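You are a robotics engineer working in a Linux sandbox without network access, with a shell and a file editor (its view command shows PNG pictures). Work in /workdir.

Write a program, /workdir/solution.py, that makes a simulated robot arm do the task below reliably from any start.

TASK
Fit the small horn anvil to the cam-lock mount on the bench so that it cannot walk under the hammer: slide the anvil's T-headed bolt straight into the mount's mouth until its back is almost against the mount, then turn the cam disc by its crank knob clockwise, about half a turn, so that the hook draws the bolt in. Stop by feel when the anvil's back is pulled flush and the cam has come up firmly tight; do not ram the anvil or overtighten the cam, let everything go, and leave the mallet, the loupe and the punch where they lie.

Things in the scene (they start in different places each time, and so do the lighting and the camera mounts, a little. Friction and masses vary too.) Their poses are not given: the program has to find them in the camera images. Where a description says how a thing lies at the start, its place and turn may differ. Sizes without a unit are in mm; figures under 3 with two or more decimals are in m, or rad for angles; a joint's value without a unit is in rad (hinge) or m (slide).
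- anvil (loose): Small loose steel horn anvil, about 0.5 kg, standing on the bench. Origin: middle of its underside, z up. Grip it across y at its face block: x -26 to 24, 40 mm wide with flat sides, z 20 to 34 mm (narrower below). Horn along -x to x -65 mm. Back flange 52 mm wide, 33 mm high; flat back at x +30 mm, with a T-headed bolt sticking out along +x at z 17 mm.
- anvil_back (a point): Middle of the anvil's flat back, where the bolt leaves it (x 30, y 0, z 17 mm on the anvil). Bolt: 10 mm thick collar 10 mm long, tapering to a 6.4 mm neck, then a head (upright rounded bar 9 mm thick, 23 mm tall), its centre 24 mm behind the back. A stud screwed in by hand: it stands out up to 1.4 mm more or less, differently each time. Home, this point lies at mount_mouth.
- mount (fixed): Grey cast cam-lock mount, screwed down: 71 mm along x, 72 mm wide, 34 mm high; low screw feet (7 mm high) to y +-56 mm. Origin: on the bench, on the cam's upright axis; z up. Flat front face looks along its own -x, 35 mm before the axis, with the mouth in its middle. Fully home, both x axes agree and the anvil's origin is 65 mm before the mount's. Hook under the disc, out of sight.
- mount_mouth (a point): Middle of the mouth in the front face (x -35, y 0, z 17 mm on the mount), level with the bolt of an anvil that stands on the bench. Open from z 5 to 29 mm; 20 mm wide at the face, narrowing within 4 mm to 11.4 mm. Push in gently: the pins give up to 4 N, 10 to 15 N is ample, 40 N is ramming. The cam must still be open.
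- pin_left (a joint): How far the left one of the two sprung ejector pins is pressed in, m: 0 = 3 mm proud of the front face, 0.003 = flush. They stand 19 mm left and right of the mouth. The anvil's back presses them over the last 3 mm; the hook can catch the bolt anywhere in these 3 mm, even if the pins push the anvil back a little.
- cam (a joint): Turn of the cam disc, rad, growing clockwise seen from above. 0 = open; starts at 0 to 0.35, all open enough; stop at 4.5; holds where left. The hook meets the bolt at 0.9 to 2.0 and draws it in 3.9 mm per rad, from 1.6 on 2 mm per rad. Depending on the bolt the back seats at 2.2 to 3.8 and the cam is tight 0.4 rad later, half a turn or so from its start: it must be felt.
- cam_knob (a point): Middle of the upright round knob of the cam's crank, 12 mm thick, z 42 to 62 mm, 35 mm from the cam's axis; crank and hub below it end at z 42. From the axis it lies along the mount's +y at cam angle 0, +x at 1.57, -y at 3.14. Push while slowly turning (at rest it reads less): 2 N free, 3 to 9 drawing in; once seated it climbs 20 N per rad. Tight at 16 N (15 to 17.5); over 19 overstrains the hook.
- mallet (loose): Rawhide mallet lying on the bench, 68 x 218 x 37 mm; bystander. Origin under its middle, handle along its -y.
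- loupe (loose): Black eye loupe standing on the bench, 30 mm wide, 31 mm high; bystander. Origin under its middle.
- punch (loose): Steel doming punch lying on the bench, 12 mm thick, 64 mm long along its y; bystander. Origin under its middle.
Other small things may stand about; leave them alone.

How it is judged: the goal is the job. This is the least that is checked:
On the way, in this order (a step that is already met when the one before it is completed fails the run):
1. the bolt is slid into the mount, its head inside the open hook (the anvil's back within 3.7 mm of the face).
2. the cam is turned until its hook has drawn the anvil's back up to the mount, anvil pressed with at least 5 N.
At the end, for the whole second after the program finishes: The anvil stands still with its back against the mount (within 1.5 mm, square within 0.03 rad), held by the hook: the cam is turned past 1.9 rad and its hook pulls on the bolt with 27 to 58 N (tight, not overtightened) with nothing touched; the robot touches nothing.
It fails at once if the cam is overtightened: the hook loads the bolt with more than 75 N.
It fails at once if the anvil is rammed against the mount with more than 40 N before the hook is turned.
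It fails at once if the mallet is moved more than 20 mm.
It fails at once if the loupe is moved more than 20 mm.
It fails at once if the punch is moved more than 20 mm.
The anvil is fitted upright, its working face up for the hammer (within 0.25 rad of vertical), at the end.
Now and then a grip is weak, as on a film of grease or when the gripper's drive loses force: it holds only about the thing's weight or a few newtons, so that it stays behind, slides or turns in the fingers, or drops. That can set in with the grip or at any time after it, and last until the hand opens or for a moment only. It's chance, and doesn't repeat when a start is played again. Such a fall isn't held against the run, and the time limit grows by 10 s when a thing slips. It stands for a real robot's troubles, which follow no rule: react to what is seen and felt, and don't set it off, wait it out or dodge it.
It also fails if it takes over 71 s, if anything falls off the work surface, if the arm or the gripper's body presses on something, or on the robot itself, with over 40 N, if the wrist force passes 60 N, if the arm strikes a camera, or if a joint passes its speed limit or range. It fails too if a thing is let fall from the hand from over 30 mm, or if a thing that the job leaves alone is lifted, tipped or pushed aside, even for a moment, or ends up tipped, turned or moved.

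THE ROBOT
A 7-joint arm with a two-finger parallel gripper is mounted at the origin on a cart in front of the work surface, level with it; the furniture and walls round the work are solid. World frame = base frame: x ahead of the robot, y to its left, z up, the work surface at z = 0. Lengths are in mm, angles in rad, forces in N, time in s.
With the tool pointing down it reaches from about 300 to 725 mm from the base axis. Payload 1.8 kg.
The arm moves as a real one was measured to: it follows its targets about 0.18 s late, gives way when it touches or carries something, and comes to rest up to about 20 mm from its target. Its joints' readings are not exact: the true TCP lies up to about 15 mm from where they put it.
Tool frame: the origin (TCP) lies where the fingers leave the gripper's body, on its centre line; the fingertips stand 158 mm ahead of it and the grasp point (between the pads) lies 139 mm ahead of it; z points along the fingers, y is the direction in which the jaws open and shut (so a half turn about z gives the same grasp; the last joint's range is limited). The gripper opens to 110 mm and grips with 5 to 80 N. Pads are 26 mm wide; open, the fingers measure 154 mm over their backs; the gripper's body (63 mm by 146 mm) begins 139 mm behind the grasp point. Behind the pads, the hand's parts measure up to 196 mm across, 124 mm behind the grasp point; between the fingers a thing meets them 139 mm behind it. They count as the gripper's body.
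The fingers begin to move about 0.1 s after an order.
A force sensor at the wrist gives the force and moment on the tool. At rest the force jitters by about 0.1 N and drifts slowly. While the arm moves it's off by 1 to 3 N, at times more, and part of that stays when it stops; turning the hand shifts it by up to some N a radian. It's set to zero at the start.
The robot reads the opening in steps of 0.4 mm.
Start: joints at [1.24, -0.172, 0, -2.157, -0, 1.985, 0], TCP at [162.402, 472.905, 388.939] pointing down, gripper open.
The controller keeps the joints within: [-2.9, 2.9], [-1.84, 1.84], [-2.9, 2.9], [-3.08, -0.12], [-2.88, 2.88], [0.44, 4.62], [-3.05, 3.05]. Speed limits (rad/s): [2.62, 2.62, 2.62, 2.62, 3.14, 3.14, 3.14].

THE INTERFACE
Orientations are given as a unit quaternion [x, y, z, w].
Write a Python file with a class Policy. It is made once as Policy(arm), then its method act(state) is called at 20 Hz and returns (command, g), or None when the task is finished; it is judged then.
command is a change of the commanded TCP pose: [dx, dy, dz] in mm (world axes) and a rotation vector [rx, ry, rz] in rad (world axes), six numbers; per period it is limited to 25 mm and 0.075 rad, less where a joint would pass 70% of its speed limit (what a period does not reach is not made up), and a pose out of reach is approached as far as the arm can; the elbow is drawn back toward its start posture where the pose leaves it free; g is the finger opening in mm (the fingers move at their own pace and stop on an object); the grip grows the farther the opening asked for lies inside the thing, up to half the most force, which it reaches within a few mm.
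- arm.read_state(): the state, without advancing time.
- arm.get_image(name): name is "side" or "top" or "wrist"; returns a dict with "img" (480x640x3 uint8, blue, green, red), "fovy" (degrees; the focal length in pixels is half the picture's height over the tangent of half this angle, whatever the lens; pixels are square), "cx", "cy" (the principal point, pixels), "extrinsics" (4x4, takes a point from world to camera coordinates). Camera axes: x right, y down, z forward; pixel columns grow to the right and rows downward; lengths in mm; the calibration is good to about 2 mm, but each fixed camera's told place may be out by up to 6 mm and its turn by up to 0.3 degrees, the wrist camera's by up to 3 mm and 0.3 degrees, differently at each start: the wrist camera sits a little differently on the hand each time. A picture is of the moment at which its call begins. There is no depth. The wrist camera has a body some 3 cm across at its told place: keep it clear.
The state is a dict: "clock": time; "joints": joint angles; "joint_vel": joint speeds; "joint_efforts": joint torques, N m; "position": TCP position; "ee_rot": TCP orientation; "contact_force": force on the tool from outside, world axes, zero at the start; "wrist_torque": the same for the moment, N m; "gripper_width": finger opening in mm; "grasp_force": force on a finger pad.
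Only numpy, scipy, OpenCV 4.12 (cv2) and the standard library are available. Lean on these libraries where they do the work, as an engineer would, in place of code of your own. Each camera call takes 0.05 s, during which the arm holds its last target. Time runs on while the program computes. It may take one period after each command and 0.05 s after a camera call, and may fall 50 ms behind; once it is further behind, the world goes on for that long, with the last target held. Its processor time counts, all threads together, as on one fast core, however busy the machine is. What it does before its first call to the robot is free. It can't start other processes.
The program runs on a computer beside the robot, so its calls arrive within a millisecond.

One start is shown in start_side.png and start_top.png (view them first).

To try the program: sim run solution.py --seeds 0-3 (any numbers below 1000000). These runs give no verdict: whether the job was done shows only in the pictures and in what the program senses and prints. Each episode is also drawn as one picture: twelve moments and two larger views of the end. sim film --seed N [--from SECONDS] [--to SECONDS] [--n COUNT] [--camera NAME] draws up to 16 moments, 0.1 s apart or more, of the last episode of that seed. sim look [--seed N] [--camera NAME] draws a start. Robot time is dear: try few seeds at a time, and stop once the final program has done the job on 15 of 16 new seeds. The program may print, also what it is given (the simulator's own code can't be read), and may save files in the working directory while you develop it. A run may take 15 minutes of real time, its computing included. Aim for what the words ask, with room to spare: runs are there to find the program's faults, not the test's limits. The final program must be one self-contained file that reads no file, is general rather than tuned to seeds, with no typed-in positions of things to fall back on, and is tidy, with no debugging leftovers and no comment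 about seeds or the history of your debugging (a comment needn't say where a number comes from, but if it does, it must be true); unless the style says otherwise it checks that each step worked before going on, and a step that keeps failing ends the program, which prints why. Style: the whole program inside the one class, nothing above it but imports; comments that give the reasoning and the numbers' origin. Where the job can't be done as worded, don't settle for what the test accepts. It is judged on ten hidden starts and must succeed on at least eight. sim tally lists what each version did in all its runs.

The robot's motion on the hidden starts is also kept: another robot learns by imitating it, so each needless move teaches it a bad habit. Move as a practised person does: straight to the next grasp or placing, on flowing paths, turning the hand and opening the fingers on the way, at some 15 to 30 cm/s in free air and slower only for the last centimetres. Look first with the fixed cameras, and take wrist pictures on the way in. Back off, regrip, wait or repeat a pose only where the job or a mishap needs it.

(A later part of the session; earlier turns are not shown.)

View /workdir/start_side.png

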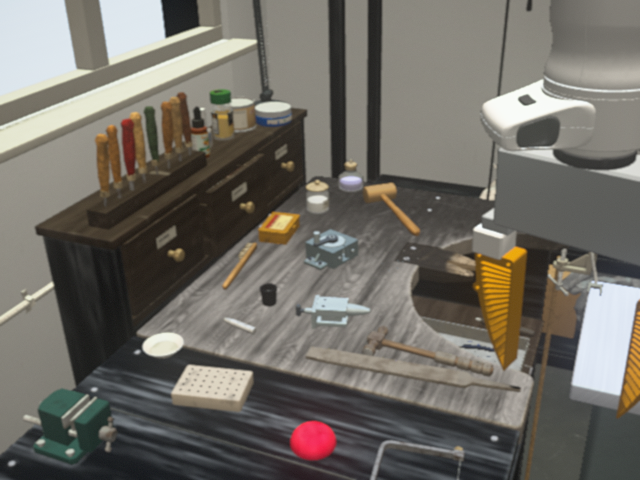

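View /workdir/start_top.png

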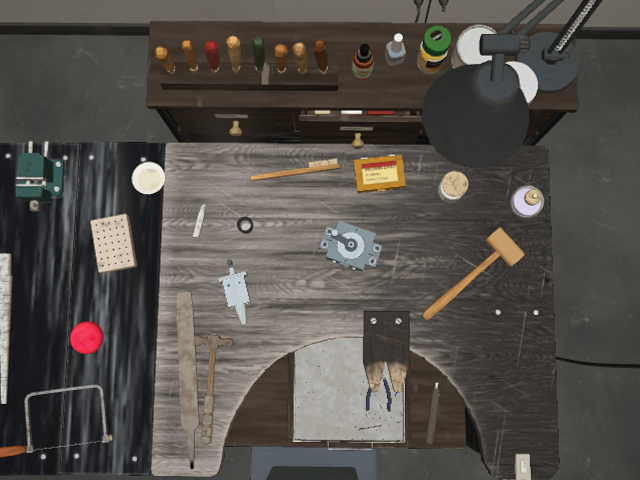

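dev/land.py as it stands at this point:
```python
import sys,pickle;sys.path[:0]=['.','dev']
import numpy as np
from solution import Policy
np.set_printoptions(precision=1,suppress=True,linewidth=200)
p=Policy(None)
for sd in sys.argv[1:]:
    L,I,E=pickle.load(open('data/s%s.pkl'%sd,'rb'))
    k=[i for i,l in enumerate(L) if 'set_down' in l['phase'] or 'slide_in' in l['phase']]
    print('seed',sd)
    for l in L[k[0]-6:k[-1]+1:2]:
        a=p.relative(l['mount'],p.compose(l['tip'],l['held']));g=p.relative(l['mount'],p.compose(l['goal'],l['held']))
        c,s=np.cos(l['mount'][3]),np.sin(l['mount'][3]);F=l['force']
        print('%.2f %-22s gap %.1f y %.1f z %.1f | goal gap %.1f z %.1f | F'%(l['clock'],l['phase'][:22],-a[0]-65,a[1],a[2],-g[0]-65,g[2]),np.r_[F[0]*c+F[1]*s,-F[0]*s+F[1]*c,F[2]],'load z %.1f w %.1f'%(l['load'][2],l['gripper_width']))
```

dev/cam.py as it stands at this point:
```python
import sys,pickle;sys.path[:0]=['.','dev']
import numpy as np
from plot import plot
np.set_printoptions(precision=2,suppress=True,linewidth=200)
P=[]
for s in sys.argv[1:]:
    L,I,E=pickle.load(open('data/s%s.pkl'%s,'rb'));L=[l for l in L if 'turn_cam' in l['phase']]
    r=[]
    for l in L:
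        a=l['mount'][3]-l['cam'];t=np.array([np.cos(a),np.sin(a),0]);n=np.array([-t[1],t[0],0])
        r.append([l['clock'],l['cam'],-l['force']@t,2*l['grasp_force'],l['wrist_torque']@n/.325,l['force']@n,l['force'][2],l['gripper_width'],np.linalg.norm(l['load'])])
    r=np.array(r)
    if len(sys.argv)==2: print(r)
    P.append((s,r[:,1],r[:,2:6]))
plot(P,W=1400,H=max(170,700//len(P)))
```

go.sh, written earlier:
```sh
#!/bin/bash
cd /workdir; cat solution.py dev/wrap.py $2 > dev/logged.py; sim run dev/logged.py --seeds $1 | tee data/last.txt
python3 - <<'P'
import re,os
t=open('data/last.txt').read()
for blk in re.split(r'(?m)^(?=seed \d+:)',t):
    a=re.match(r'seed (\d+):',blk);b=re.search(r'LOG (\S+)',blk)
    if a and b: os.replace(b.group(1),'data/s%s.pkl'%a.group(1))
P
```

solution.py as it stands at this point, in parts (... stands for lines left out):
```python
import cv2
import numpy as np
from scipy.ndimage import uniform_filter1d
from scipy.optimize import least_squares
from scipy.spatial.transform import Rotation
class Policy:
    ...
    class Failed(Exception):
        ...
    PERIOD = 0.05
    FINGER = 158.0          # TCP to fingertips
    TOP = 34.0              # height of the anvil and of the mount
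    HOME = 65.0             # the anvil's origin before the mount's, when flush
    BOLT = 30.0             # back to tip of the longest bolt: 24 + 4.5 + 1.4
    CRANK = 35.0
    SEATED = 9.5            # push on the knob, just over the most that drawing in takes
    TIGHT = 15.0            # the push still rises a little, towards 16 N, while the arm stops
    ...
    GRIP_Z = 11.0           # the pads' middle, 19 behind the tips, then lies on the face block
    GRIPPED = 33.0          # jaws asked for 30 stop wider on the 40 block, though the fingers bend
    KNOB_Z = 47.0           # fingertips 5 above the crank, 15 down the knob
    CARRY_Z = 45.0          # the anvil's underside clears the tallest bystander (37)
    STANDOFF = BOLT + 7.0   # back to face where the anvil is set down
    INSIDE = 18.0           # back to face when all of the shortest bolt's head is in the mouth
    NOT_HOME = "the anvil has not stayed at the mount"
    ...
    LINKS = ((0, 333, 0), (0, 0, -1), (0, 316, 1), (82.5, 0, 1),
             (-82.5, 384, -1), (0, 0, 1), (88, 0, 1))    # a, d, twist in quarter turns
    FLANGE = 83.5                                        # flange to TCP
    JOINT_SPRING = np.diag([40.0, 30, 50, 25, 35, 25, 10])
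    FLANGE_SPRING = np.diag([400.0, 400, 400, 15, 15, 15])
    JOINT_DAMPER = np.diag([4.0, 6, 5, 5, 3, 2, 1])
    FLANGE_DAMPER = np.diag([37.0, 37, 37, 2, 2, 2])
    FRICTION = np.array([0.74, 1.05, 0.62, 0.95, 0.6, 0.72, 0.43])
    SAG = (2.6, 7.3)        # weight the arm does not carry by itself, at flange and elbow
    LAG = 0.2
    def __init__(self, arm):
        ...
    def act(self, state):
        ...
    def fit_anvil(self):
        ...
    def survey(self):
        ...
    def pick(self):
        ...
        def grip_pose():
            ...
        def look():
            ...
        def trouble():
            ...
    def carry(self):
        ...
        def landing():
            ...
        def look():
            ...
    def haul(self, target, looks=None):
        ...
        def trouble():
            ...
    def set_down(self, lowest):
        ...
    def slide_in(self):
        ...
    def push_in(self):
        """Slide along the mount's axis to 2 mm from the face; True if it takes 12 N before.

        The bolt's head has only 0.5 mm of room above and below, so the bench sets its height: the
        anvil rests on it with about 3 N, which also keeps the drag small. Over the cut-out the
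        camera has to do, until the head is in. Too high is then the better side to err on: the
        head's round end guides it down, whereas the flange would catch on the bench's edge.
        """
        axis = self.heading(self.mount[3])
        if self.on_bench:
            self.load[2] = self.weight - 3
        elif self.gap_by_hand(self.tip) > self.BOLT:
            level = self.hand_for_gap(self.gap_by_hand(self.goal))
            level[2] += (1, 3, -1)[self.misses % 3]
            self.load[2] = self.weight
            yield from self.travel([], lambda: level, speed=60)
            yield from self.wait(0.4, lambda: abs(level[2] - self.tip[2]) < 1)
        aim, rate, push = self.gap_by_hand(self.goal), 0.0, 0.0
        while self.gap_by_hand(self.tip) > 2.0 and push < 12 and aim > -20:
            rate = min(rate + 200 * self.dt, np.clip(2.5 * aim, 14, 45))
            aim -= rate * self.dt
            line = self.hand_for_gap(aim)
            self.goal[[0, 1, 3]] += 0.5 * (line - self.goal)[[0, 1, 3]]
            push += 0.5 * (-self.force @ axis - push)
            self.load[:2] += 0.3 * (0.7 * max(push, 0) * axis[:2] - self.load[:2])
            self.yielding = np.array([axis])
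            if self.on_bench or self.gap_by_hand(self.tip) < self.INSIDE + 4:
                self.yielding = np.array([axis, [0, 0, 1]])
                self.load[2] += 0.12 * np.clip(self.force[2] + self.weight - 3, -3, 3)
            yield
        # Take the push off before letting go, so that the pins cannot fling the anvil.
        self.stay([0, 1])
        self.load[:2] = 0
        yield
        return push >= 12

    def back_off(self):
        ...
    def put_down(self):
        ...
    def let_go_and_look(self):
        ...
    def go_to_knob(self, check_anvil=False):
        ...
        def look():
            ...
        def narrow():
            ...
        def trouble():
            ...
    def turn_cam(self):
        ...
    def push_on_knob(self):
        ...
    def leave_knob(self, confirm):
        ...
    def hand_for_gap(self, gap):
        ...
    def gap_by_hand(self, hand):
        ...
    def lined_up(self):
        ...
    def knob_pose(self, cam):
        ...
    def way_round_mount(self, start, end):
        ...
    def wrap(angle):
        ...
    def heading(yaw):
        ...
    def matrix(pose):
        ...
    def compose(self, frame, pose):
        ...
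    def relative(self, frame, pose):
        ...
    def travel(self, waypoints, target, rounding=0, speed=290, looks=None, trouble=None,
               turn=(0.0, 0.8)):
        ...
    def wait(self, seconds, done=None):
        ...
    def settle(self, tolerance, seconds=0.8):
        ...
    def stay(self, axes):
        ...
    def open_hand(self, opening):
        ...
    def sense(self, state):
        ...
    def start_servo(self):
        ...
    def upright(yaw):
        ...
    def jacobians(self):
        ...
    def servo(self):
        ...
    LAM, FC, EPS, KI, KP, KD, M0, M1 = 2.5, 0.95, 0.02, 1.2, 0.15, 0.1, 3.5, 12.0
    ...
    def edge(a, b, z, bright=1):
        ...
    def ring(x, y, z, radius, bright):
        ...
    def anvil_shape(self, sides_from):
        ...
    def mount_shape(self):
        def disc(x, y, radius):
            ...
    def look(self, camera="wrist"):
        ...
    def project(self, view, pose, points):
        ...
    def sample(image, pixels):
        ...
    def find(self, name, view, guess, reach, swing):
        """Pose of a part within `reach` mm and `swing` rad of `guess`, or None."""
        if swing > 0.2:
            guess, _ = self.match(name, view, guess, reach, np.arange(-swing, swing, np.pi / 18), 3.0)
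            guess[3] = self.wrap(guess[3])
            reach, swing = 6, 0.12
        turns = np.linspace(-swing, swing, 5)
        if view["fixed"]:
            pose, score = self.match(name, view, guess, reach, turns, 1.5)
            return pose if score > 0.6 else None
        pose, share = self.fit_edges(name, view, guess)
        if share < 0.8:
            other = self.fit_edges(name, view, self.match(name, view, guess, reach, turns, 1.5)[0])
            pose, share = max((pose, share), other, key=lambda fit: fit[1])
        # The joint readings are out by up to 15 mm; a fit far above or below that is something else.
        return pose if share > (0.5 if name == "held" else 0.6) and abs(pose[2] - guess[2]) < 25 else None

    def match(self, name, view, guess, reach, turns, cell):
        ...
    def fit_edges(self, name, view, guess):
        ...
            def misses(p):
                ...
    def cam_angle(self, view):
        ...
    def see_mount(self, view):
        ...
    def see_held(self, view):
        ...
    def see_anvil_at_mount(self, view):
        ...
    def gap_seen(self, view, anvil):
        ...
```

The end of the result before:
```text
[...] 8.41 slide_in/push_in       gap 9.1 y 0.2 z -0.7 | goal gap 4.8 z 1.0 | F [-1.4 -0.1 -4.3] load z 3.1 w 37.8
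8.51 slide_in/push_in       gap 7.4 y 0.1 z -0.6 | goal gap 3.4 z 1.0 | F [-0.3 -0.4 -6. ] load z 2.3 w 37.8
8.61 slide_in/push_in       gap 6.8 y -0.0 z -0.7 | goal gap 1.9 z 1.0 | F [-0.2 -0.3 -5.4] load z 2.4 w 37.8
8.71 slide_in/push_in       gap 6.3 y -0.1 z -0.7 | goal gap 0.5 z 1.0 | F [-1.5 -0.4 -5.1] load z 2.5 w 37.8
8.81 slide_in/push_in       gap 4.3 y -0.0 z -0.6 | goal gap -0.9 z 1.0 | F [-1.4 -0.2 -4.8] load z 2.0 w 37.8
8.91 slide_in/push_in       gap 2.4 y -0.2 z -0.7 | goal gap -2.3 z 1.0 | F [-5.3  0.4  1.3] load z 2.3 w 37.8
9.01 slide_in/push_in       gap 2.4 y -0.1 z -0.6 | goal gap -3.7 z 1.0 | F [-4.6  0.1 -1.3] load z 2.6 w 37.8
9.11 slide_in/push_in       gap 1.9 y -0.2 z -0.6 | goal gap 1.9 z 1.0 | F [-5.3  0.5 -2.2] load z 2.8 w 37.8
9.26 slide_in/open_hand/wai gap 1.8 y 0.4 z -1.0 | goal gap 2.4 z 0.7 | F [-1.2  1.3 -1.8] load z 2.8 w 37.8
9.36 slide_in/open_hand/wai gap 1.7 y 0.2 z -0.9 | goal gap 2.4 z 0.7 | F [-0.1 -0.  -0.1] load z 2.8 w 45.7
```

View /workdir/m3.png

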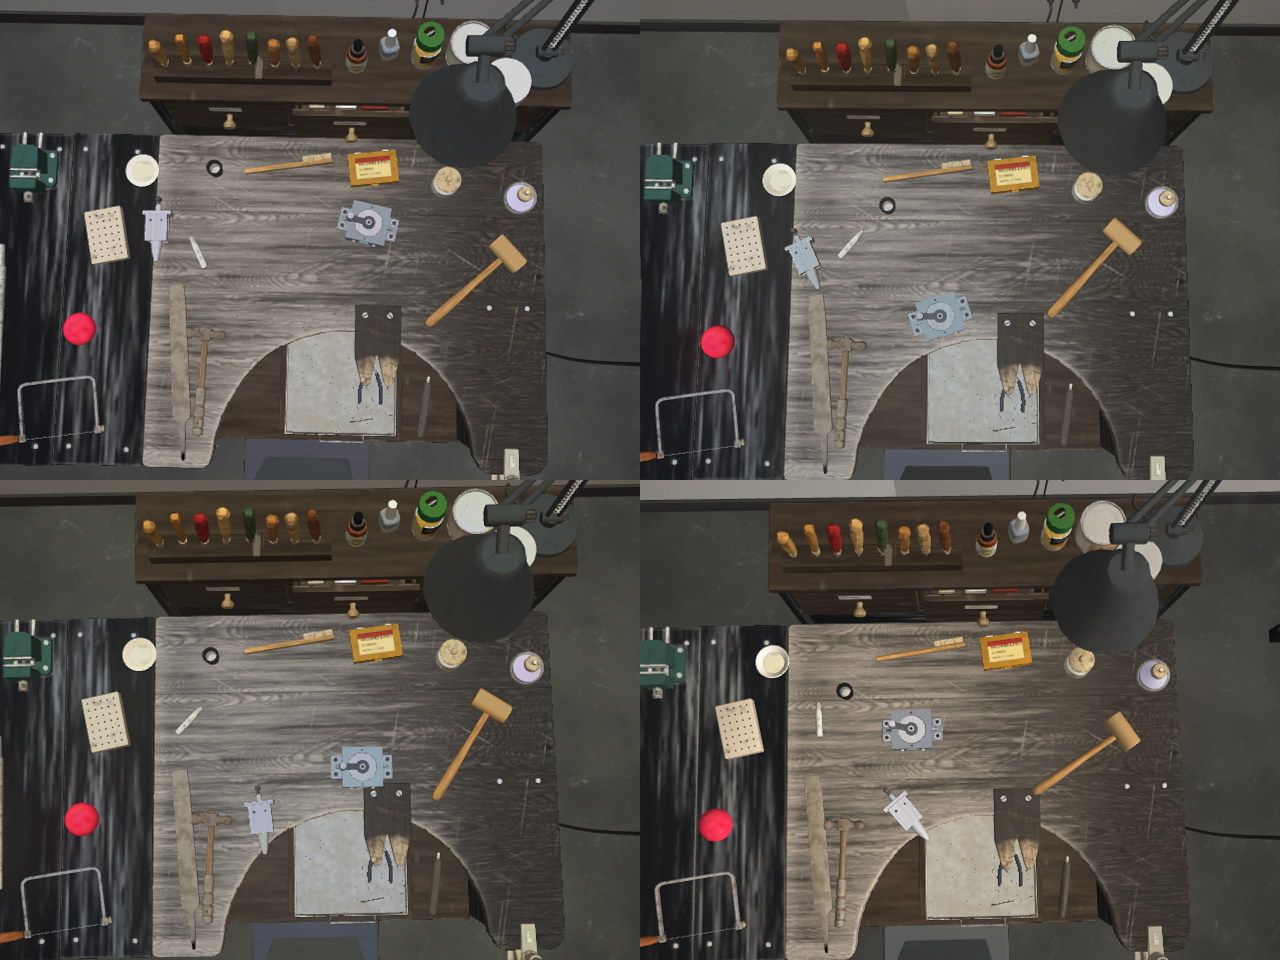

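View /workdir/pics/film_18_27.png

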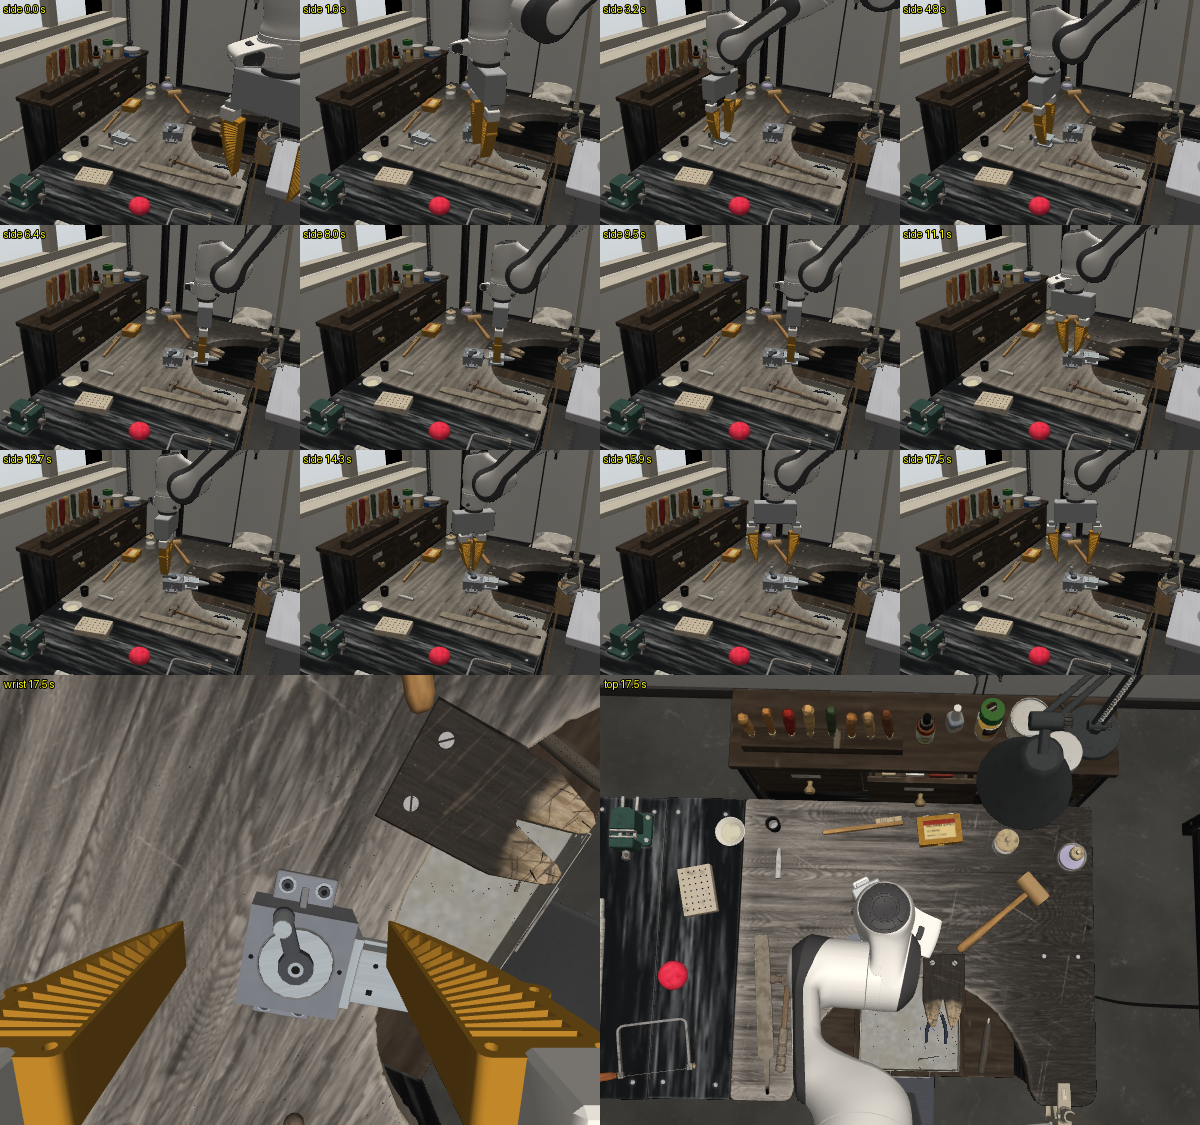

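```bash
cd /workdir && python3 - <<'P'
s=open('solution.py').read()
def rep(a,b):
    global s
    assert s.count(a)==1,(s.count(a),a)
    s=s.replace(a,b)
rep('''            level[2] += (1, 3, -1)[self.misses % 3]
''','''            level[2] += (2, 4, -1)[self.misses % 3]     # the joints stick 1 to 2 mm short of it
''')
rep('''abs(level[2] - self.tip[2]) < 1)''','''abs(level[2] - self.tip[2]) < 2)''')
rep('score > 0.6 else','score > 0.55 else')
open('solution.py','w').write(s)
P
dev/go.sh 35,33,22; python3 dev/land.py 35 33 | cut -c1-130; python3 dev/cam.py 27 35 33 22
```

View /workdir/m.png

```text
seed 35: ran (18.06 s, 0.31 s of it while the program computed)
  peaks (forces smoothed over 0.04 s; joint_speed as a share of its limit): {'wrist_N': 13.82, 'joint_speed': 0.43}
  printed:
    8.61 gap 1.26  yaw -0.001 cam 0.20
    9.11 gap 3.00  yaw 0.009 cam 0.30
    16.66 gap -0.08  yaw -0.006 cam 4.26
    seat 3.75 peak 14.3 LOG data/r_1799220362568.pkl t=16.7
seed 33: ran (23.07 s, 0.38 s of it while the program computed)
  peaks (forces smoothed over 0.04 s; joint_speed as a share of its limit): {'wrist_N': 20.17, 'joint_speed': 0.2}
  printed:
    Taking a new grip: the wrist camera does not show the anvil
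    Taking a new grip: the wrist camera does not show the mount
    Taking a new grip: the wrist camera does not show the mount
    Taking a new grip: the wrist camera does not show the mount
    Stopped: the bolt could not be put into the mount: the wrist camera does not show the mount
    seat inf peak 0.0 LOG data/r_1799220374120.pkl t=21.7
seed 22: ran (21.77 s, 0.33 s of it while the program computed)
  peaks (forces smoothed over 0.04 s; joint_speed as a share of its limit): {'wrist_N': 14.79, 'joint_speed': 0.44}
  printed:
    Taking a new grip: the anvil has left the hand
    Taking a new grip: the anvil has left the hand
    11.93 gap 2.36  yaw 0.001 cam 0.02
    12.43 gap 2.38  yaw 0.003 cam 0.04
    20.38 gap -0.25  yaw -0.004 cam 3.98
    seat 3.47 peak 15.0 LOG data/r_1799220377392.pkl t=20.4
seed 22 drawn, picture: /workdir/pics/film_21_22.png
seed 33 drawn, picture: /workdir/pics/film_21_33.png
seed 35 drawn, picture: /workdir/pics/film_21_35.png
3 run
seed 35
5.71 carry/haul/travel      gap 35.7 y 4.6 z 37.9 | goal gap 36.7 z 13.3 | F [-0.9 -1.5 -2.4] load z 5.2 w 37.8
5.81 carry/haul/travel      gap 33.4 y 0.2 z 26.8 | goal gap 36.9 z 6.0 | F [-0.2 -1.1 -4.9] load z 5.2 w 37.8
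5.91 carry/haul/travel      gap 33.5 y 0.4 z 12.7 | goal gap 36.9 z 2.7 | F [ 0.4 -0.  -7. ] load z 5.3 w 37.8
6.01 carry/set_down         gap 37.2 y -0.2 z 2.7 | goal gap 37.0 z 1.8 | F [-1.1 -0.3 -6.8] load z 5.3 w 37.8
6.11 carry/set_down         gap 35.4 y -0.1 z -0.6 | goal gap 37.0 z 0.4 | F [ 0.2  0.5 -6.2] load z 5.3 w 37.8
6.21 carry/set_down         gap 34.7 y -0.4 z -0.5 | goal gap 37.0 z -1.0 | F [-0.3  0.3 -5.6] load z 5.3 w 37.8
6.31 carry/set_down         gap 35.4 y -0.7 z -0.9 | goal gap 37.0 z -2.4 | F [-0.1  0.  -5.3] load z 5.3 w 37.8
6.41 carry/set_down         gap 35.8 y -1.2 z -2.0 | goal gap 37.0 z -3.8 | F [-0.4  0.3 -5.2] load z 5.3 w 37.8
6.56 slide_in/push_in/trave gap 35.1 y -1.2 z -4.3 | goal gap 36.7 z 0.5 | F [ 0.   0.5 -5.1] load z 5.3 w 37.8
6.66 slide_in/push_in/trave gap 35.7 y -0.9 z -5.7 | goal gap 36.7 z 2.0 | F [ 0.   0.1 -6.8] load z 5.3 w 37.8
6.76 slide_in/push_in/wait  gap 35.3 y -1.1 z -3.5 | goal gap 36.7 z 2.0 | F [-0.2  0.2 -6. ] load z 5.3 w 37.8
6.86 slide_in/push_in/wait  gap 35.5 y -0.7 z -0.6 | goal gap 36.7 z 2.0 | F [-0.4  0.5 -5.2] load z 5.3 w 37.8
6.96 slide_in/push_in       gap 35.3 y -0.7 z 0.3 | goal gap 35.8 z 2.0 | F [ 0.3  0.6 -5.2] load z 5.3 w 37.8
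7.06 slide_in/push_in       gap 35.3 y -0.9 z 0.5 | goal gap 33.2 z 2.0 | F [-0.4  0.4 -5.4] load z 5.3 w 37.8
7.16 slide_in/push_in       gap 35.2 y -0.7 z 0.5 | goal gap 29.3 z 2.0 | F [-0.8  0.5 -5.4] load z 5.3 w 37.8
7.26 slide_in/push_in       gap 32.9 y 0.2 z 0.6 | goal gap 24.9 z 2.0 | F [-1.   0.6 -5.8] load z 5.3 w 37.8
7.36 slide_in/push_in       gap 28.1 y 0.6 z 0.7 | goal gap 20.5 z 2.0 | F [ 0.2  0.5 -5. ] load z 5.3 w 37.8
7.46 slide_in/push_in       gap 23.0 y 0.7 z 0.8 | goal gap 16.1 z 2.0 | F [-0.   0.8 -5.5] load z 5.3 w 37.8
7.56 slide_in/push_in       gap 18.7 y 0.7 z 0.8 | goal gap 12.4 z 2.0 | F [ 0.   0.1 -5.4] load z 4.5 w 37.8
7.66 slide_in/push_in       gap 14.5 y 0.7 z 0.9 | goal gap 9.5 z 2.0 | F [-0.3  0.3 -5.6] load z 3.8 w 37.8
7.76 slide_in/push_in       gap 11.4 y 0.4 z 0.7 | goal gap 7.3 z 2.0 | F [ 0.  -0.2 -5.3] load z 3.1 w 37.8
7.86 slide_in/push_in       gap 8.9 y 0.1 z 0.2 | goal gap 5.6 z 2.0 | F [-0.8  0.1 -4. ] load z 2.6 w 37.8
7.96 slide_in/push_in       gap 7.0 y 0.2 z 0.3 | goal gap 4.1 z 2.0 | F [-0.9  0.2 -4.1] load z 2.4 w 37.8
8.06 slide_in/push_in       gap 5.4 y 0.1 z 0.2 | goal gap 2.7 z 2.0 | F [-1.7  0.5 -2.8] load z 2.0 w 37.8
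8.16 slide_in/push_in       gap 4.3 y -0.1 z 0.3 | goal gap 1.3 z 2.0 | F [-1.5  0.4 -3.3] load z 1.9 w 37.8
8.26 slide_in/push_in       gap 2.9 y -0.2 z 0.3 | goal gap -0.1 z 2.0 | F [-2.   0.7 -2.9] load z 1.7 w 37.8
8.36 slide_in/push_in       gap 2.4 y -0.2 z 0.3 | goal gap -1.5 z 2.0 | F [-3.2  0.8 -1.7] load z 1.9 w 37.8
8.46 slide_in/push_in       gap 2.0 y -0.3 z 0.3 | goal gap -2.9 z 2.0 | F [-4.2  0.5 -1.7] load z 2.0 w 37.8
8.61 slide_in/open_hand/wai gap 1.2 y 0.5 z -0.9 | goal gap 2.0 z 0.8 | F [-3.1  0.1 -0.9] load z 2.0 w 37.8
8.71 slide_in/open_hand/wai gap 1.6 y 0.4 z -1.1 | goal gap 2.0 z 0.8 | F [-1.1  1.5 -1.3] load z 2.0 w 37.8
seed 33
6.88 put_down/haul/travel   gap 33.0 y 107.3 z 55.4 | goal gap 33.5 z 30.5 | F [-0.7  1.9 -5.7] load z 5.9 w 37.8
6.97 put_down/haul/travel   gap 32.9 y 114.2 z 45.7 | goal gap 33.5 z 22.4 | F [ 1.2  1.  -6.4] load z 5.9 w 37.8
7.08 put_down/haul/travel   gap 33.0 y 115.3 z 32.3 | goal gap 33.5 z 18.4 | F [ 1.1 -0.1 -7.8] load z 6.0 w 37.8
7.17 put_down/set_down      gap 35.3 y 113.9 z 21.8 | goal gap 33.5 z 17.0 | F [-0.6 -0.4 -8.4] load z 6.2 w 37.8
7.28 put_down/set_down      gap 35.3 y 113.8 z 17.3 | goal gap 33.5 z 15.6 | F [-0.1  0.1 -7.9] load z 6.2 w 37.8
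7.38 put_down/set_down      gap 33.7 y 114.4 z 16.6 | goal gap 33.5 z 14.2 | F [ 0.4 -0.  -6.7] load z 6.2 w 37.8
7.47 put_down/set_down      gap 34.2 y 114.2 z 15.7 | goal gap 33.5 z 12.8 | F [-0.4 -0.1 -7.1] load z 6.2 w 37.8
7.58 put_down/set_down      gap 34.5 y 114.1 z 14.3 | goal gap 33.5 z 11.4 | F [-0.2  0.  -6.9] load z 6.2 w 37.8
7.67 put_down/set_down      gap 34.0 y 114.3 z 12.9 | goal gap 33.5 z 10.0 | F [ 0.3  0.  -6.8] load z 6.2 w 37.8
7.78 put_down/set_down      gap 34.2 y 114.2 z 11.4 | goal gap 33.5 z 8.6 | F [ 0.1  0.4 -6.8] load z 6.2 w 37.8
7.88 put_down/set_down      gap 34.3 y 114.2 z 10.1 | goal gap 33.5 z 7.2 | F [-0.  -0.1 -7.1] load z 6.2 w 37.8
7.97 put_down/set_down      gap 33.6 y 114.3 z 8.9 | goal gap 33.5 z 5.8 | F [ 0.   0.  -7.1] load z 6.2 w 37.8
8.07 put_down/set_down      gap 33.7 y 114.1 z 7.4 | goal gap 33.5 z 4.4 | F [-0.2 -0.2 -6.8] load z 6.2 w 37.8
8.18 put_down/set_down      gap 33.7 y 114.1 z 6.0 | goal gap 33.5 z 3.0 | F [-0.1 -0.  -7. ] load z 6.2 w 37.8
8.28 let_go_and_look/open_h gap 33.5 y 114.3 z 5.6 | goal gap 33.5 z 5.6 | F [-2.3 -1.  -1.1] load z 0.0 w 37.8
8.38 let_go_and_look/open_h gap 33.5 y 114.5 z 5.7 | goal gap 33.5 z 5.6 | F [0.1 0.2 0.2] load z 0.0 w 46.9
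8.47 let_go_and_look/travel gap 33.5 y 114.6 z 5.7 | goal gap 33.5 z 10.3 | F [0.1 0.1 0.1] load z 0.0 w 62.0
8.57 let_go_and_look/travel gap 33.4 y 114.5 z 5.7 | goal gap 33.5 z 22.0 | F [-0.3 -0.  -0.4] load z 0.0 w 63.9
8.68 let_go_and_look/travel gap 32.4 y 114.8 z 8.9 | goal gap 33.5 z 39.3 | F [ 0.9  0.6 -1.4] load z 0.0 w 63.9
8.78 let_go_and_look/travel gap 33.0 y 114.9 z 19.2 | goal gap 33.5 z 54.1 | F [-0.1 -0.2 -1.8] load z 0.0 w 63.9
8.88 let_go_and_look/travel gap 32.9 y 115.4 z 36.2 | goal gap 33.5 z 64.9 | F [-0.6  0.2 -0.5] load z 0.0 w 63.9
8.97 let_go_and_look/travel gap 31.7 y 116.1 z 52.9 | goal gap 33.5 z 71.7 | F [0.5 0.6 1.4] load z 0.0 w 63.9
9.07 let_go_and_look/travel gap 32.2 y 116.0 z 64.1 | goal gap 33.5 z 74.6 | F [ 0.4 -0.4  1.5] load z 0.0 w 63.9
9.18 let_go_and_look/wait   gap 32.4 y 116.1 z 70.5 | goal gap 33.5 z 74.6 | F [-0.7  0.7  0.1] load z 0.0 w 63.9
9.32 let_go_and_look        gap 32.5 y 116.1 z 74.1 | goal gap 33.5 z 74.6 | F [-0.5 -0.3 -0.3] load z 0.0 w 63.9
9.47 pick/travel            gap 32.5 y 116.1 z 74.2 | goal gap 33.5 z 64.7 | F [ 0.  -0.  -0.4] load z 0.0 w 63.9
9.62 pick/travel            gap 33.0 y 115.6 z 72.7 | goal gap 33.3 z 40.7 | F [0.  0.3 1.1] load z 0.0 w 63.9
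9.72 pick/travel            gap 32.5 y 115.1 z 64.1 | goal gap 33.3 z 26.0 | F [-0.5  0.3  0.9] load z 0.0 w 63.9
9.82 pick/travel            gap 31.6 y 114.0 z 46.4 | goal gap 33.3 z 15.3 | F [-0.5  0.1  0.2] load z 0.0 w 63.9
9.93 pick/travel            gap 34.4 y 111.9 z 28.0 | goal gap 33.3 z 8.7 | F [-1.3  0.5 -1.8] load z 0.0 w 63.9
10.03 pick/travel            gap 34.0 y 112.3 z 16.6 | goal gap 33.3 z 5.9 | F [-0.5 -0.2 -1.1] load z 0.0 w 63.9
10.12 pick/settle/wait       gap 33.6 y 112.8 z 10.6 | goal gap 33.3 z 5.9 | F [-0.1  0.3 -0.6] load z 0.0 w 63.9
10.22 pick/wait              gap 34.0 y 112.2 z 7.5 | goal gap 33.3 z 5.9 | F [-0.2  0.5 -0.8] load z 0.0 w 63.9
10.32 pick/wait              gap 33.7 y 112.2 z 6.9 | goal gap 33.3 z 5.9 | F [-0.2  0.1 -0.3] load z 0.0 w 63.9
10.43 pick/wait              gap 33.8 y 112.6 z 6.9 | goal gap 33.3 z 5.9 | F [-3.1  7.   0.8] load z 0.0 w 40.1
10.57 carry/haul/travel      gap 33.9 y 113.0 z 4.6 | goal gap 33.3 z 13.3 | F [-0.4  1.2  1.2] load z 6.2 w 37.8
10.68 carry/haul/travel      gap 33.5 y 113.2 z 5.3 | goal gap 33.3 z 28.2 | F [ 0.5  0.4 -7.9] load z 6.2 w 36.3
10.78 carry/haul/travel      gap 33.2 y 113.0 z 10.1 | goal gap 33.4 z 41.2 | F [ 0.5  0.2 -9. ] load z 6.2 w 36.3
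10.88 carry/haul/travel      gap 33.5 y 112.5 z 22.7 | goal gap 33.8 z 47.7 | F [ 0.3 -0.1 -6.6] load z 5.9 w 36.3
10.97 carry/haul/travel      gap 32.8 y 109.9 z 38.0 | goal gap 34.5 z 48.2 | F [-0.4  2.3 -5.8] load z 5.8 w 36.3
11.07 carry/haul/travel      gap 32.5 y 100.2 z 47.4 | goal gap 35.2 z 48.0 | F [-0.4  2.2 -5.1] load z 5.7 w 36.3
11.22 carry/haul/travel      gap 33.6 y 69.2 z 48.6 | goal gap 36.2 z 47.8 | F [-0.3 -1.2 -6.6] load z 5.8 w 36.3
11.32 carry/haul/travel      gap 35.2 y 46.5 z 46.5 | goal gap 36.7 z 43.4 | F [-0.5 -0.  -7.3] load z 6.0 w 36.3
11.47 carry/haul/travel      gap 35.9 y 16.9 z 45.1 | goal gap 36.8 z 25.7 | F [ 0.7 -0.8 -4.9] load z 6.0 w 36.3
11.57 carry/haul/travel      gap 36.1 y 3.4 z 40.9 | goal gap 36.9 z 14.0 | F [-0.3 -1.9 -5.3] load z 6.0 w 36.3
11.68 carry/haul/travel      gap 35.6 y -1.8 z 30.6 | goal gap 37.0 z 6.4 | F [ 0.4 -1.4 -5.6] load z 5.9 w 36.3
11.78 carry/haul/travel      gap 36.4 y -2.0 z 16.0 | goal gap 37.0 z 2.9 | F [ 0.9 -0.3 -8. ] load z 6.0 w 36.3
11.88 put_down/back_off/trav gap 39.3 y -2.2 z 5.1 | goal gap 37.0 z 2.5 | F [-4.6 -3.3  2.8] load z 6.0 w 36.3
11.97 put_down/haul/travel   gap 37.8 y -1.9 z 4.3 | goal gap 37.0 z 4.1 | F [-0.3 -0.2 -6.7] load z 6.0 w 36.3
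12.07 put_down/haul/travel   gap 36.0 y -1.0 z 4.5 | goal gap 37.0 z 12.2 | F [ 0.9 -0.1 -5.7] load z 6.0 w 36.3
12.18 put_down/haul/travel   gap 36.1 y -0.7 z 4.8 | goal gap 37.0 z 27.2 | F [ 0.1  0.1 -7.8] load z 6.0 w 36.3
12.28 put_down/haul/travel   gap 36.8 y -0.0 z 9.5 | goal gap 36.8 z 41.3 | F [-0.5 -0.2 -9. ] load z 6.0 w 36.3
12.38 put_down/haul/travel   gap 37.1 y 1.4 z 21.7 | goal gap 36.4 z 49.1 | F [ 0.5 -1.7 -7.1] load z 5.4 w 36.3
12.47 put_down/haul/travel   gap 35.7 y 5.6 z 36.9 | goal gap 35.7 z 52.1 | F [ 0.4 -1.6 -5.1] load z 5.4 w 36.3
12.57 put_down/haul/travel   gap 33.9 y 15.8 z 46.2 | goal gap 34.9 z 54.7 | F [ 1.6 -1.6 -4.4] load z 5.1 w 36.3
12.68 put_down/haul/travel   gap 34.0 y 32.9 z 49.4 | goal gap 34.2 z 57.1 | F [ 0.5 -1.6 -7.2] load z 5.4 w 36.3
12.78 put_down/haul/travel   gap 34.2 y 55.2 z 51.0 | goal gap 33.7 z 58.1 | F [-1.4  0.7 -7.5] load z 5.7 w 36.3
12.88 put_down/haul/travel   gap 33.5 y 77.7 z 53.6 | goal gap 33.3 z 53.1 | F [ 0.7  1.7 -5.7] load z 5.8 w 36.3
12.97 put_down/haul/travel   gap 32.8 y 95.4 z 55.8 | goal gap 33.1 z 41.0 | F [ 0.2  1.  -5.3] load z 5.7 w 36.3
13.07 put_down/haul/travel   gap 32.7 y 108.0 z 53.3 | goal gap 33.1 z 28.8 | F [-0.2 -0.1 -4.8] load z 5.6 w 36.3
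13.18 put_down/haul/travel   gap 32.7 y 115.2 z 43.7 | goal gap 33.1 z 20.7 | F [ 0.8  1.2 -5. ] load z 5.6 w 36.3
13.28 put_down/haul/travel   gap 32.8 y 116.5 z 30.3 | goal gap 33.1 z 16.6 | F [ 0.9  0.4 -7.4] load z 5.7 w 36.3
13.38 put_down/set_down      gap 35.3 y 114.9 z 19.7 | goal gap 33.1 z 15.3 | F [-0.5 -0.7 -8.5] load z 5.9 w 36.3
13.47 put_down/set_down      gap 35.4 y 115.0 z 15.1 | goal gap 33.1 z 13.9 | F [ 0.2 -0.1 -7.5] load z 5.9 w 36.3
13.57 put_down/set_down      gap 33.9 y 115.6 z 14.3 | goal gap 33.1 z 12.5 | F [ 0.5 -0.  -6.8] load z 5.9 w 36.3
13.68 put_down/set_down      gap 34.3 y 115.5 z 13.6 | goal gap 33.1 z 11.1 | F [-0.4  0.1 -6.7] load z 5.9 w 36.3
13.78 put_down/set_down      gap 34.6 y 115.4 z 12.3 | goal gap 33.1 z 9.7 | F [ 0.2 -0.2 -6.8] load z 5.9 w 36.3
13.88 put_down/set_down      gap 34.1 y 115.6 z 10.9 | goal gap 33.1 z 8.3 | F [ 0.3  0.2 -6.7] load z 5.9 w 36.3
13.97 put_down/set_down      gap 34.2 y 115.4 z 9.5 | goal gap 33.1 z 6.9 | F [ 0.  -0.  -6.9] load z 5.9 w 36.3
14.07 put_down/set_down      gap 34.2 y 115.3 z 8.1 | goal gap 33.1 z 5.5 | F [-0.3  0.  -6.8] load z 5.9 w 36.3
14.18 put_down/set_down      gap 33.6 y 115.4 z 6.9 | goal gap 33.1 z 4.1 | F [ 0.1  0.  -6.5] load z 5.9 w 36.3
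14.28 put_down/set_down      gap 33.7 y 115.3 z 5.5 | goal gap 33.1 z 2.7 | F [ 0.3 -0.3 -6.7] load z 5.9 w 36.3
14.38 let_go_and_look/open_h gap 33.4 y 115.3 z 4.5 | goal gap 33.1 z 4.5 | F [-1.3  0.6 -2. ] load z 0.0 w 36.3
14.47 let_go_and_look/open_h gap 33.4 y 115.4 z 4.5 | goal gap 33.1 z 4.5 | F [-1.2 -0.1 -2.5] load z 0.0 w 36.3
14.57 let_go_and_look/travel gap 33.4 y 115.4 z 4.5 | goal gap 33.1 z 6.1 | F [-0.2 -0.  -0.3] load z 0.0 w 57.5
14.68 let_go_and_look/travel gap 33.3 y 115.2 z 4.5 | goal gap 33.1 z 14.2 | F [0.1 0.2 0. ] load z 0.0 w 63.1
14.78 let_go_and_look/travel gap 32.7 y 115.3 z 5.6 | goal gap 33.2 z 29.4 | F [ 0.1  0.3 -1.5] load z 0.0 w 63.9
14.88 let_go_and_look/travel gap 32.2 y 115.4 z 12.2 | goal gap 33.3 z 46.1 | F [ 0.2 -0.2 -1.5] load z 0.0 w 63.9
14.97 let_go_and_look/travel gap 32.6 y 114.9 z 26.3 | goal gap 33.3 z 58.8 | F [ 0.4 -0.3 -1. ] load z 0.0 w 63.9
15.07 let_go_and_look/travel gap 31.3 y 115.3 z 44.2 | goal gap 33.3 z 67.5 | F [-0.  -0.2  0.7] load z 0.0 w 63.9
15.18 let_go_and_look/travel gap 30.8 y 115.5 z 58.3 | goal gap 33.4 z 72.2 | F [-0.7 -0.6  1.4] load z 0.0 w 63.9
15.28 let_go_and_look/wait   gap 31.3 y 115.3 z 66.8 | goal gap 33.4 z 73.2 | F [-0.7 -0.3  1.1] load z 0.0 w 63.9
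15.38 let_go_and_look/wait   gap 31.2 y 115.3 z 71.4 | goal gap 33.4 z 73.2 | F [ 0.1 -0.2  0.2] load z 0.0 w 63.9
15.53 pick/travel            gap 31.4 y 115.2 z 73.0 | goal gap 33.4 z 71.6 | F [ 0.1 -0.2 -0.4] load z 0.0 w 63.9
15.72 pick/travel            gap 31.6 y 115.1 z 72.8 | goal gap 33.3 z 48.2 | F [ 0.2 -0.1  1. ] load z 0.0 w 63.9
15.82 pick/travel            gap 32.3 y 114.5 z 68.3 | goal gap 33.2 z 31.4 | F [-0.7  0.6  1.5] load z 0.0 w 63.9
15.93 pick/travel            gap 30.8 y 114.5 z 54.7 | goal gap 33.2 z 18.6 | F [0.2 0.6 1.1] load z 0.0 w 63.9
16.02 pick/travel            gap 32.4 y 113.2 z 35.2 | goal gap 33.2 z 9.8 | F [-0.8  0.3 -1.7] load z 0.0 w 63.9
16.12 pick/travel            gap 34.3 y 112.6 z 20.0 | goal gap 33.2 z 5.0 | F [-1.4 -1.  -1.1] load z 0.0 w 63.9
16.23 pick/settle/wait       gap 33.1 y 113.7 z 11.7 | goal gap 33.2 z 4.0 | F [ 0.3 -0.8  0.2] load z 0.0 w 63.9
16.32 pick/settle/wait       gap 33.9 y 113.6 z 7.0 | goal gap 33.2 z 4.0 | F [-0.3 -0.3 -0.4] load z 0.0 w 63.9
16.43 pick/wait              gap 33.6 y 113.6 z 5.1 | goal gap 33.2 z 4.0 | F [ 0.1 -0.2 -0.3] load z 0.0 w 63.9
16.52 pick/wait              gap 33.6 y 113.6 z 5.0 | goal gap 33.2 z 4.0 | F [-0.  -0.2 -0.1] load z 0.0 w 54.8
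16.68 carry/haul/travel      gap 34.2 y 114.0 z 4.5 | goal gap 33.7 z 8.2 | F [0.  0.8 0.3] load z 5.9 w 36.3
16.77 carry/haul/travel      gap 34.0 y 114.1 z 4.6 | goal gap 33.7 z 19.8 | F [-0.   1.  -2.5] load z 5.9 w 36.3
16.88 carry/haul/travel      gap 33.7 y 114.2 z 6.7 | goal gap 33.8 z 35.4 | F [-0.6 -0.1 -8.1] load z 5.9 w 36.3
16.98 carry/haul/travel      gap 34.0 y 113.9 z 15.1 | goal gap 34.0 z 45.1 | F [-0.5 -0.3 -8. ] load z 5.6 w 36.3
17.07 carry/haul/travel      gap 33.7 y 112.4 z 30.3 | goal gap 34.5 z 48.2 | F [-0.2  1.8 -5.4] load z 5.9 w 36.3
17.18 carry/haul/travel      gap 32.6 y 106.2 z 43.4 | goal gap 35.1 z 48.1 | F [ 0.1  1.7 -5. ] load z 5.7 w 36.3
17.32 carry/haul/travel      gap 33.3 y 82.4 z 49.3 | goal gap 36.0 z 47.9 | F [-0.   0.4 -5.6] load z 5.6 w 36.3
17.43 carry/haul/travel      gap 35.1 y 59.9 z 47.4 | goal gap 36.5 z 46.7 | F [-0.1 -0.4 -6.9] load z 5.6 w 36.3
17.52 carry/haul/travel      gap 36.1 y 38.0 z 45.8 | goal gap 36.9 z 39.6 | F [-0.3 -1.4 -6.9] load z 5.8 w 36.3
17.68 carry/haul/travel      gap 36.1 y 10.4 z 43.4 | goal gap 36.9 z 20.1 | F [ 1.  -2.6 -6.9] load z 5.9 w 36.3
17.77 carry/haul/travel      gap 36.4 y 1.2 z 37.3 | goal gap 36.9 z 10.2 | F [-0.1 -1.8 -4.2] load z 5.8 w 36.3
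17.88 carry/haul/travel      gap 35.6 y -1.3 z 24.2 | goal gap 37.0 z 4.4 | F [ 0.6 -1.4 -5.3] load z 5.7 w 36.3
17.98 carry/haul/travel      gap 38.1 y -1.5 z 10.3 | goal gap 37.0 z 2.5 | F [-0.9 -0.3 -7.6] load z 5.8 w 36.3
18.07 put_down/back_off/trav gap 39.1 y -2.0 z 4.8 | goal gap 37.3 z 5.5 | F [-5.8 -1.9  1.3] load z 5.8 w 36.3
18.18 put_down/haul/travel   gap 36.6 y -1.4 z 5.9 | goal gap 37.0 z 7.1 | F [ 0.1 -0.2 -5.7] load z 5.8 w 36.3
18.27 put_down/haul/travel   gap 37.2 y -1.2 z 4.9 | goal gap 37.0 z 15.2 | F [-0.8 -2.9 -0.6] load z 5.8 w 36.3
18.38 put_down/haul/travel   gap 36.1 y -0.9 z 6.2 | goal gap 37.0 z 30.2 | F [ 0.1 -0.5 -7.8] load z 5.8 w 36.3
18.48 put_down/haul/travel   gap 36.4 y -0.0 z 12.0 | goal gap 36.8 z 44.0 | F [-0.1 -0.2 -8.7] load z 5.8 w 36.3
18.57 put_down/haul/travel   gap 37.7 y 1.0 z 24.7 | goal gap 36.4 z 51.6 | F [-0.6 -1.9 -7.9] load z 5.6 w 36.3
18.68 put_down/haul/travel   gap 36.2 y 5.1 z 39.7 | goal gap 35.8 z 54.0 | F [-0.4 -1.7 -4.5] load z 5.5 w 36.3
18.77 put_down/haul/travel   gap 34.4 y 15.1 z 49.0 | goal gap 35.1 z 56.0 | F [ 0.1 -3.  -4.2] load z 5.3 w 36.3
18.88 put_down/haul/travel   gap 34.2 y 32.2 z 52.1 | goal gap 34.4 z 57.8 | F [-0.3 -0.3 -6.7] load z 5.4 w 36.3
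18.98 put_down/haul/travel   gap 34.3 y 54.6 z 53.1 | goal gap 33.9 z 58.5 | F [-0.9 -0.  -7.3] load z 5.7 w 36.3
19.07 put_down/haul/travel   gap 34.3 y 77.2 z 54.9 | goal gap 33.5 z 53.1 | F [ 0.5  1.  -7.4] load z 5.9 w 36.3
19.18 put_down/haul/travel   gap 33.5 y 95.1 z 56.6 | goal gap 33.4 z 40.7 | F [-0.9  0.7 -5.5] load z 5.9 w 36.3
19.27 put_down/haul/travel   gap 33.2 y 107.8 z 53.9 | goal gap 33.4 z 28.7 | F [-0.1  1.3 -5.2] load z 5.9 w 36.3
19.38 put_down/haul/travel   gap 33.5 y 115.2 z 44.3 | goal gap 33.4 z 20.6 | F [ 0.5  1.2 -6.4] load z 5.9 w 36.3
19.48 put_down/haul/travel   gap 33.4 y 116.8 z 30.9 | goal gap 33.4 z 16.5 | F [ 0.6  0.7 -6.8] load z 5.9 w 36.3
19.57 put_down/set_down      gap 35.8 y 115.0 z 20.3 | goal gap 33.4 z 15.2 | F [-0.5 -0.3 -8.5] load z 6.1 w 36.3
19.68 put_down/set_down      gap 35.9 y 115.0 z 15.8 | goal gap 33.4 z 13.8 | F [-0.4  0.1 -7.4] load z 6.1 w 36.3
19.77 put_down/set_down      gap 34.1 y 115.8 z 15.0 | goal gap 33.4 z 12.4 | F [ 1.   0.1 -6.4] load z 6.1 w 36.3
19.88 put_down/set_down      gap 34.6 y 115.6 z 14.0 | goal gap 33.4 z 11.0 | F [ 0.1 -0.1 -6.7] load z 6.1 w 36.3
19.98 put_down/set_down      gap 35.1 y 115.4 z 12.6 | goal gap 33.4 z 9.6 | F [-0.5  0.  -6.6] load z 6.1 w 36.3
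20.07 put_down/set_down      gap 34.5 y 115.6 z 11.1 | goal gap 33.4 z 8.2 | F [ 0.1  0.1 -6.9] load z 6.1 w 36.3
20.18 put_down/set_down      gap 34.6 y 115.4 z 9.7 | goal gap 33.4 z 6.8 | F [ 0.1 -0.1 -6.9] load z 6.1 w 36.3
20.27 put_down/set_down      gap 34.7 y 115.2 z 8.3 | goal gap 33.4 z 5.4 | F [-0.1 -0.5 -6.5] load z 6.1 w 36.3
20.38 put_down/set_down      gap 34.1 y 115.4 z 7.1 | goal gap 33.4 z 4.0 | F [-0.  -0.4 -6.3] load z 6.1 w 36.3
20.48 put_down/set_down      gap 34.1 y 115.2 z 5.6 | goal gap 33.4 z 2.6 | F [-0.2 -0.2 -6.7] load z 6.1 w 36.3
Traceback (most recent call last):
  File "/workdir/dev/cam.py", line 14, in <module>
    P.append((s,r[:,1],r[:,2:6]))
                ~^^^^^
IndexError: too many indices for array: array is 1-dimensional, but 2 were indexed
```

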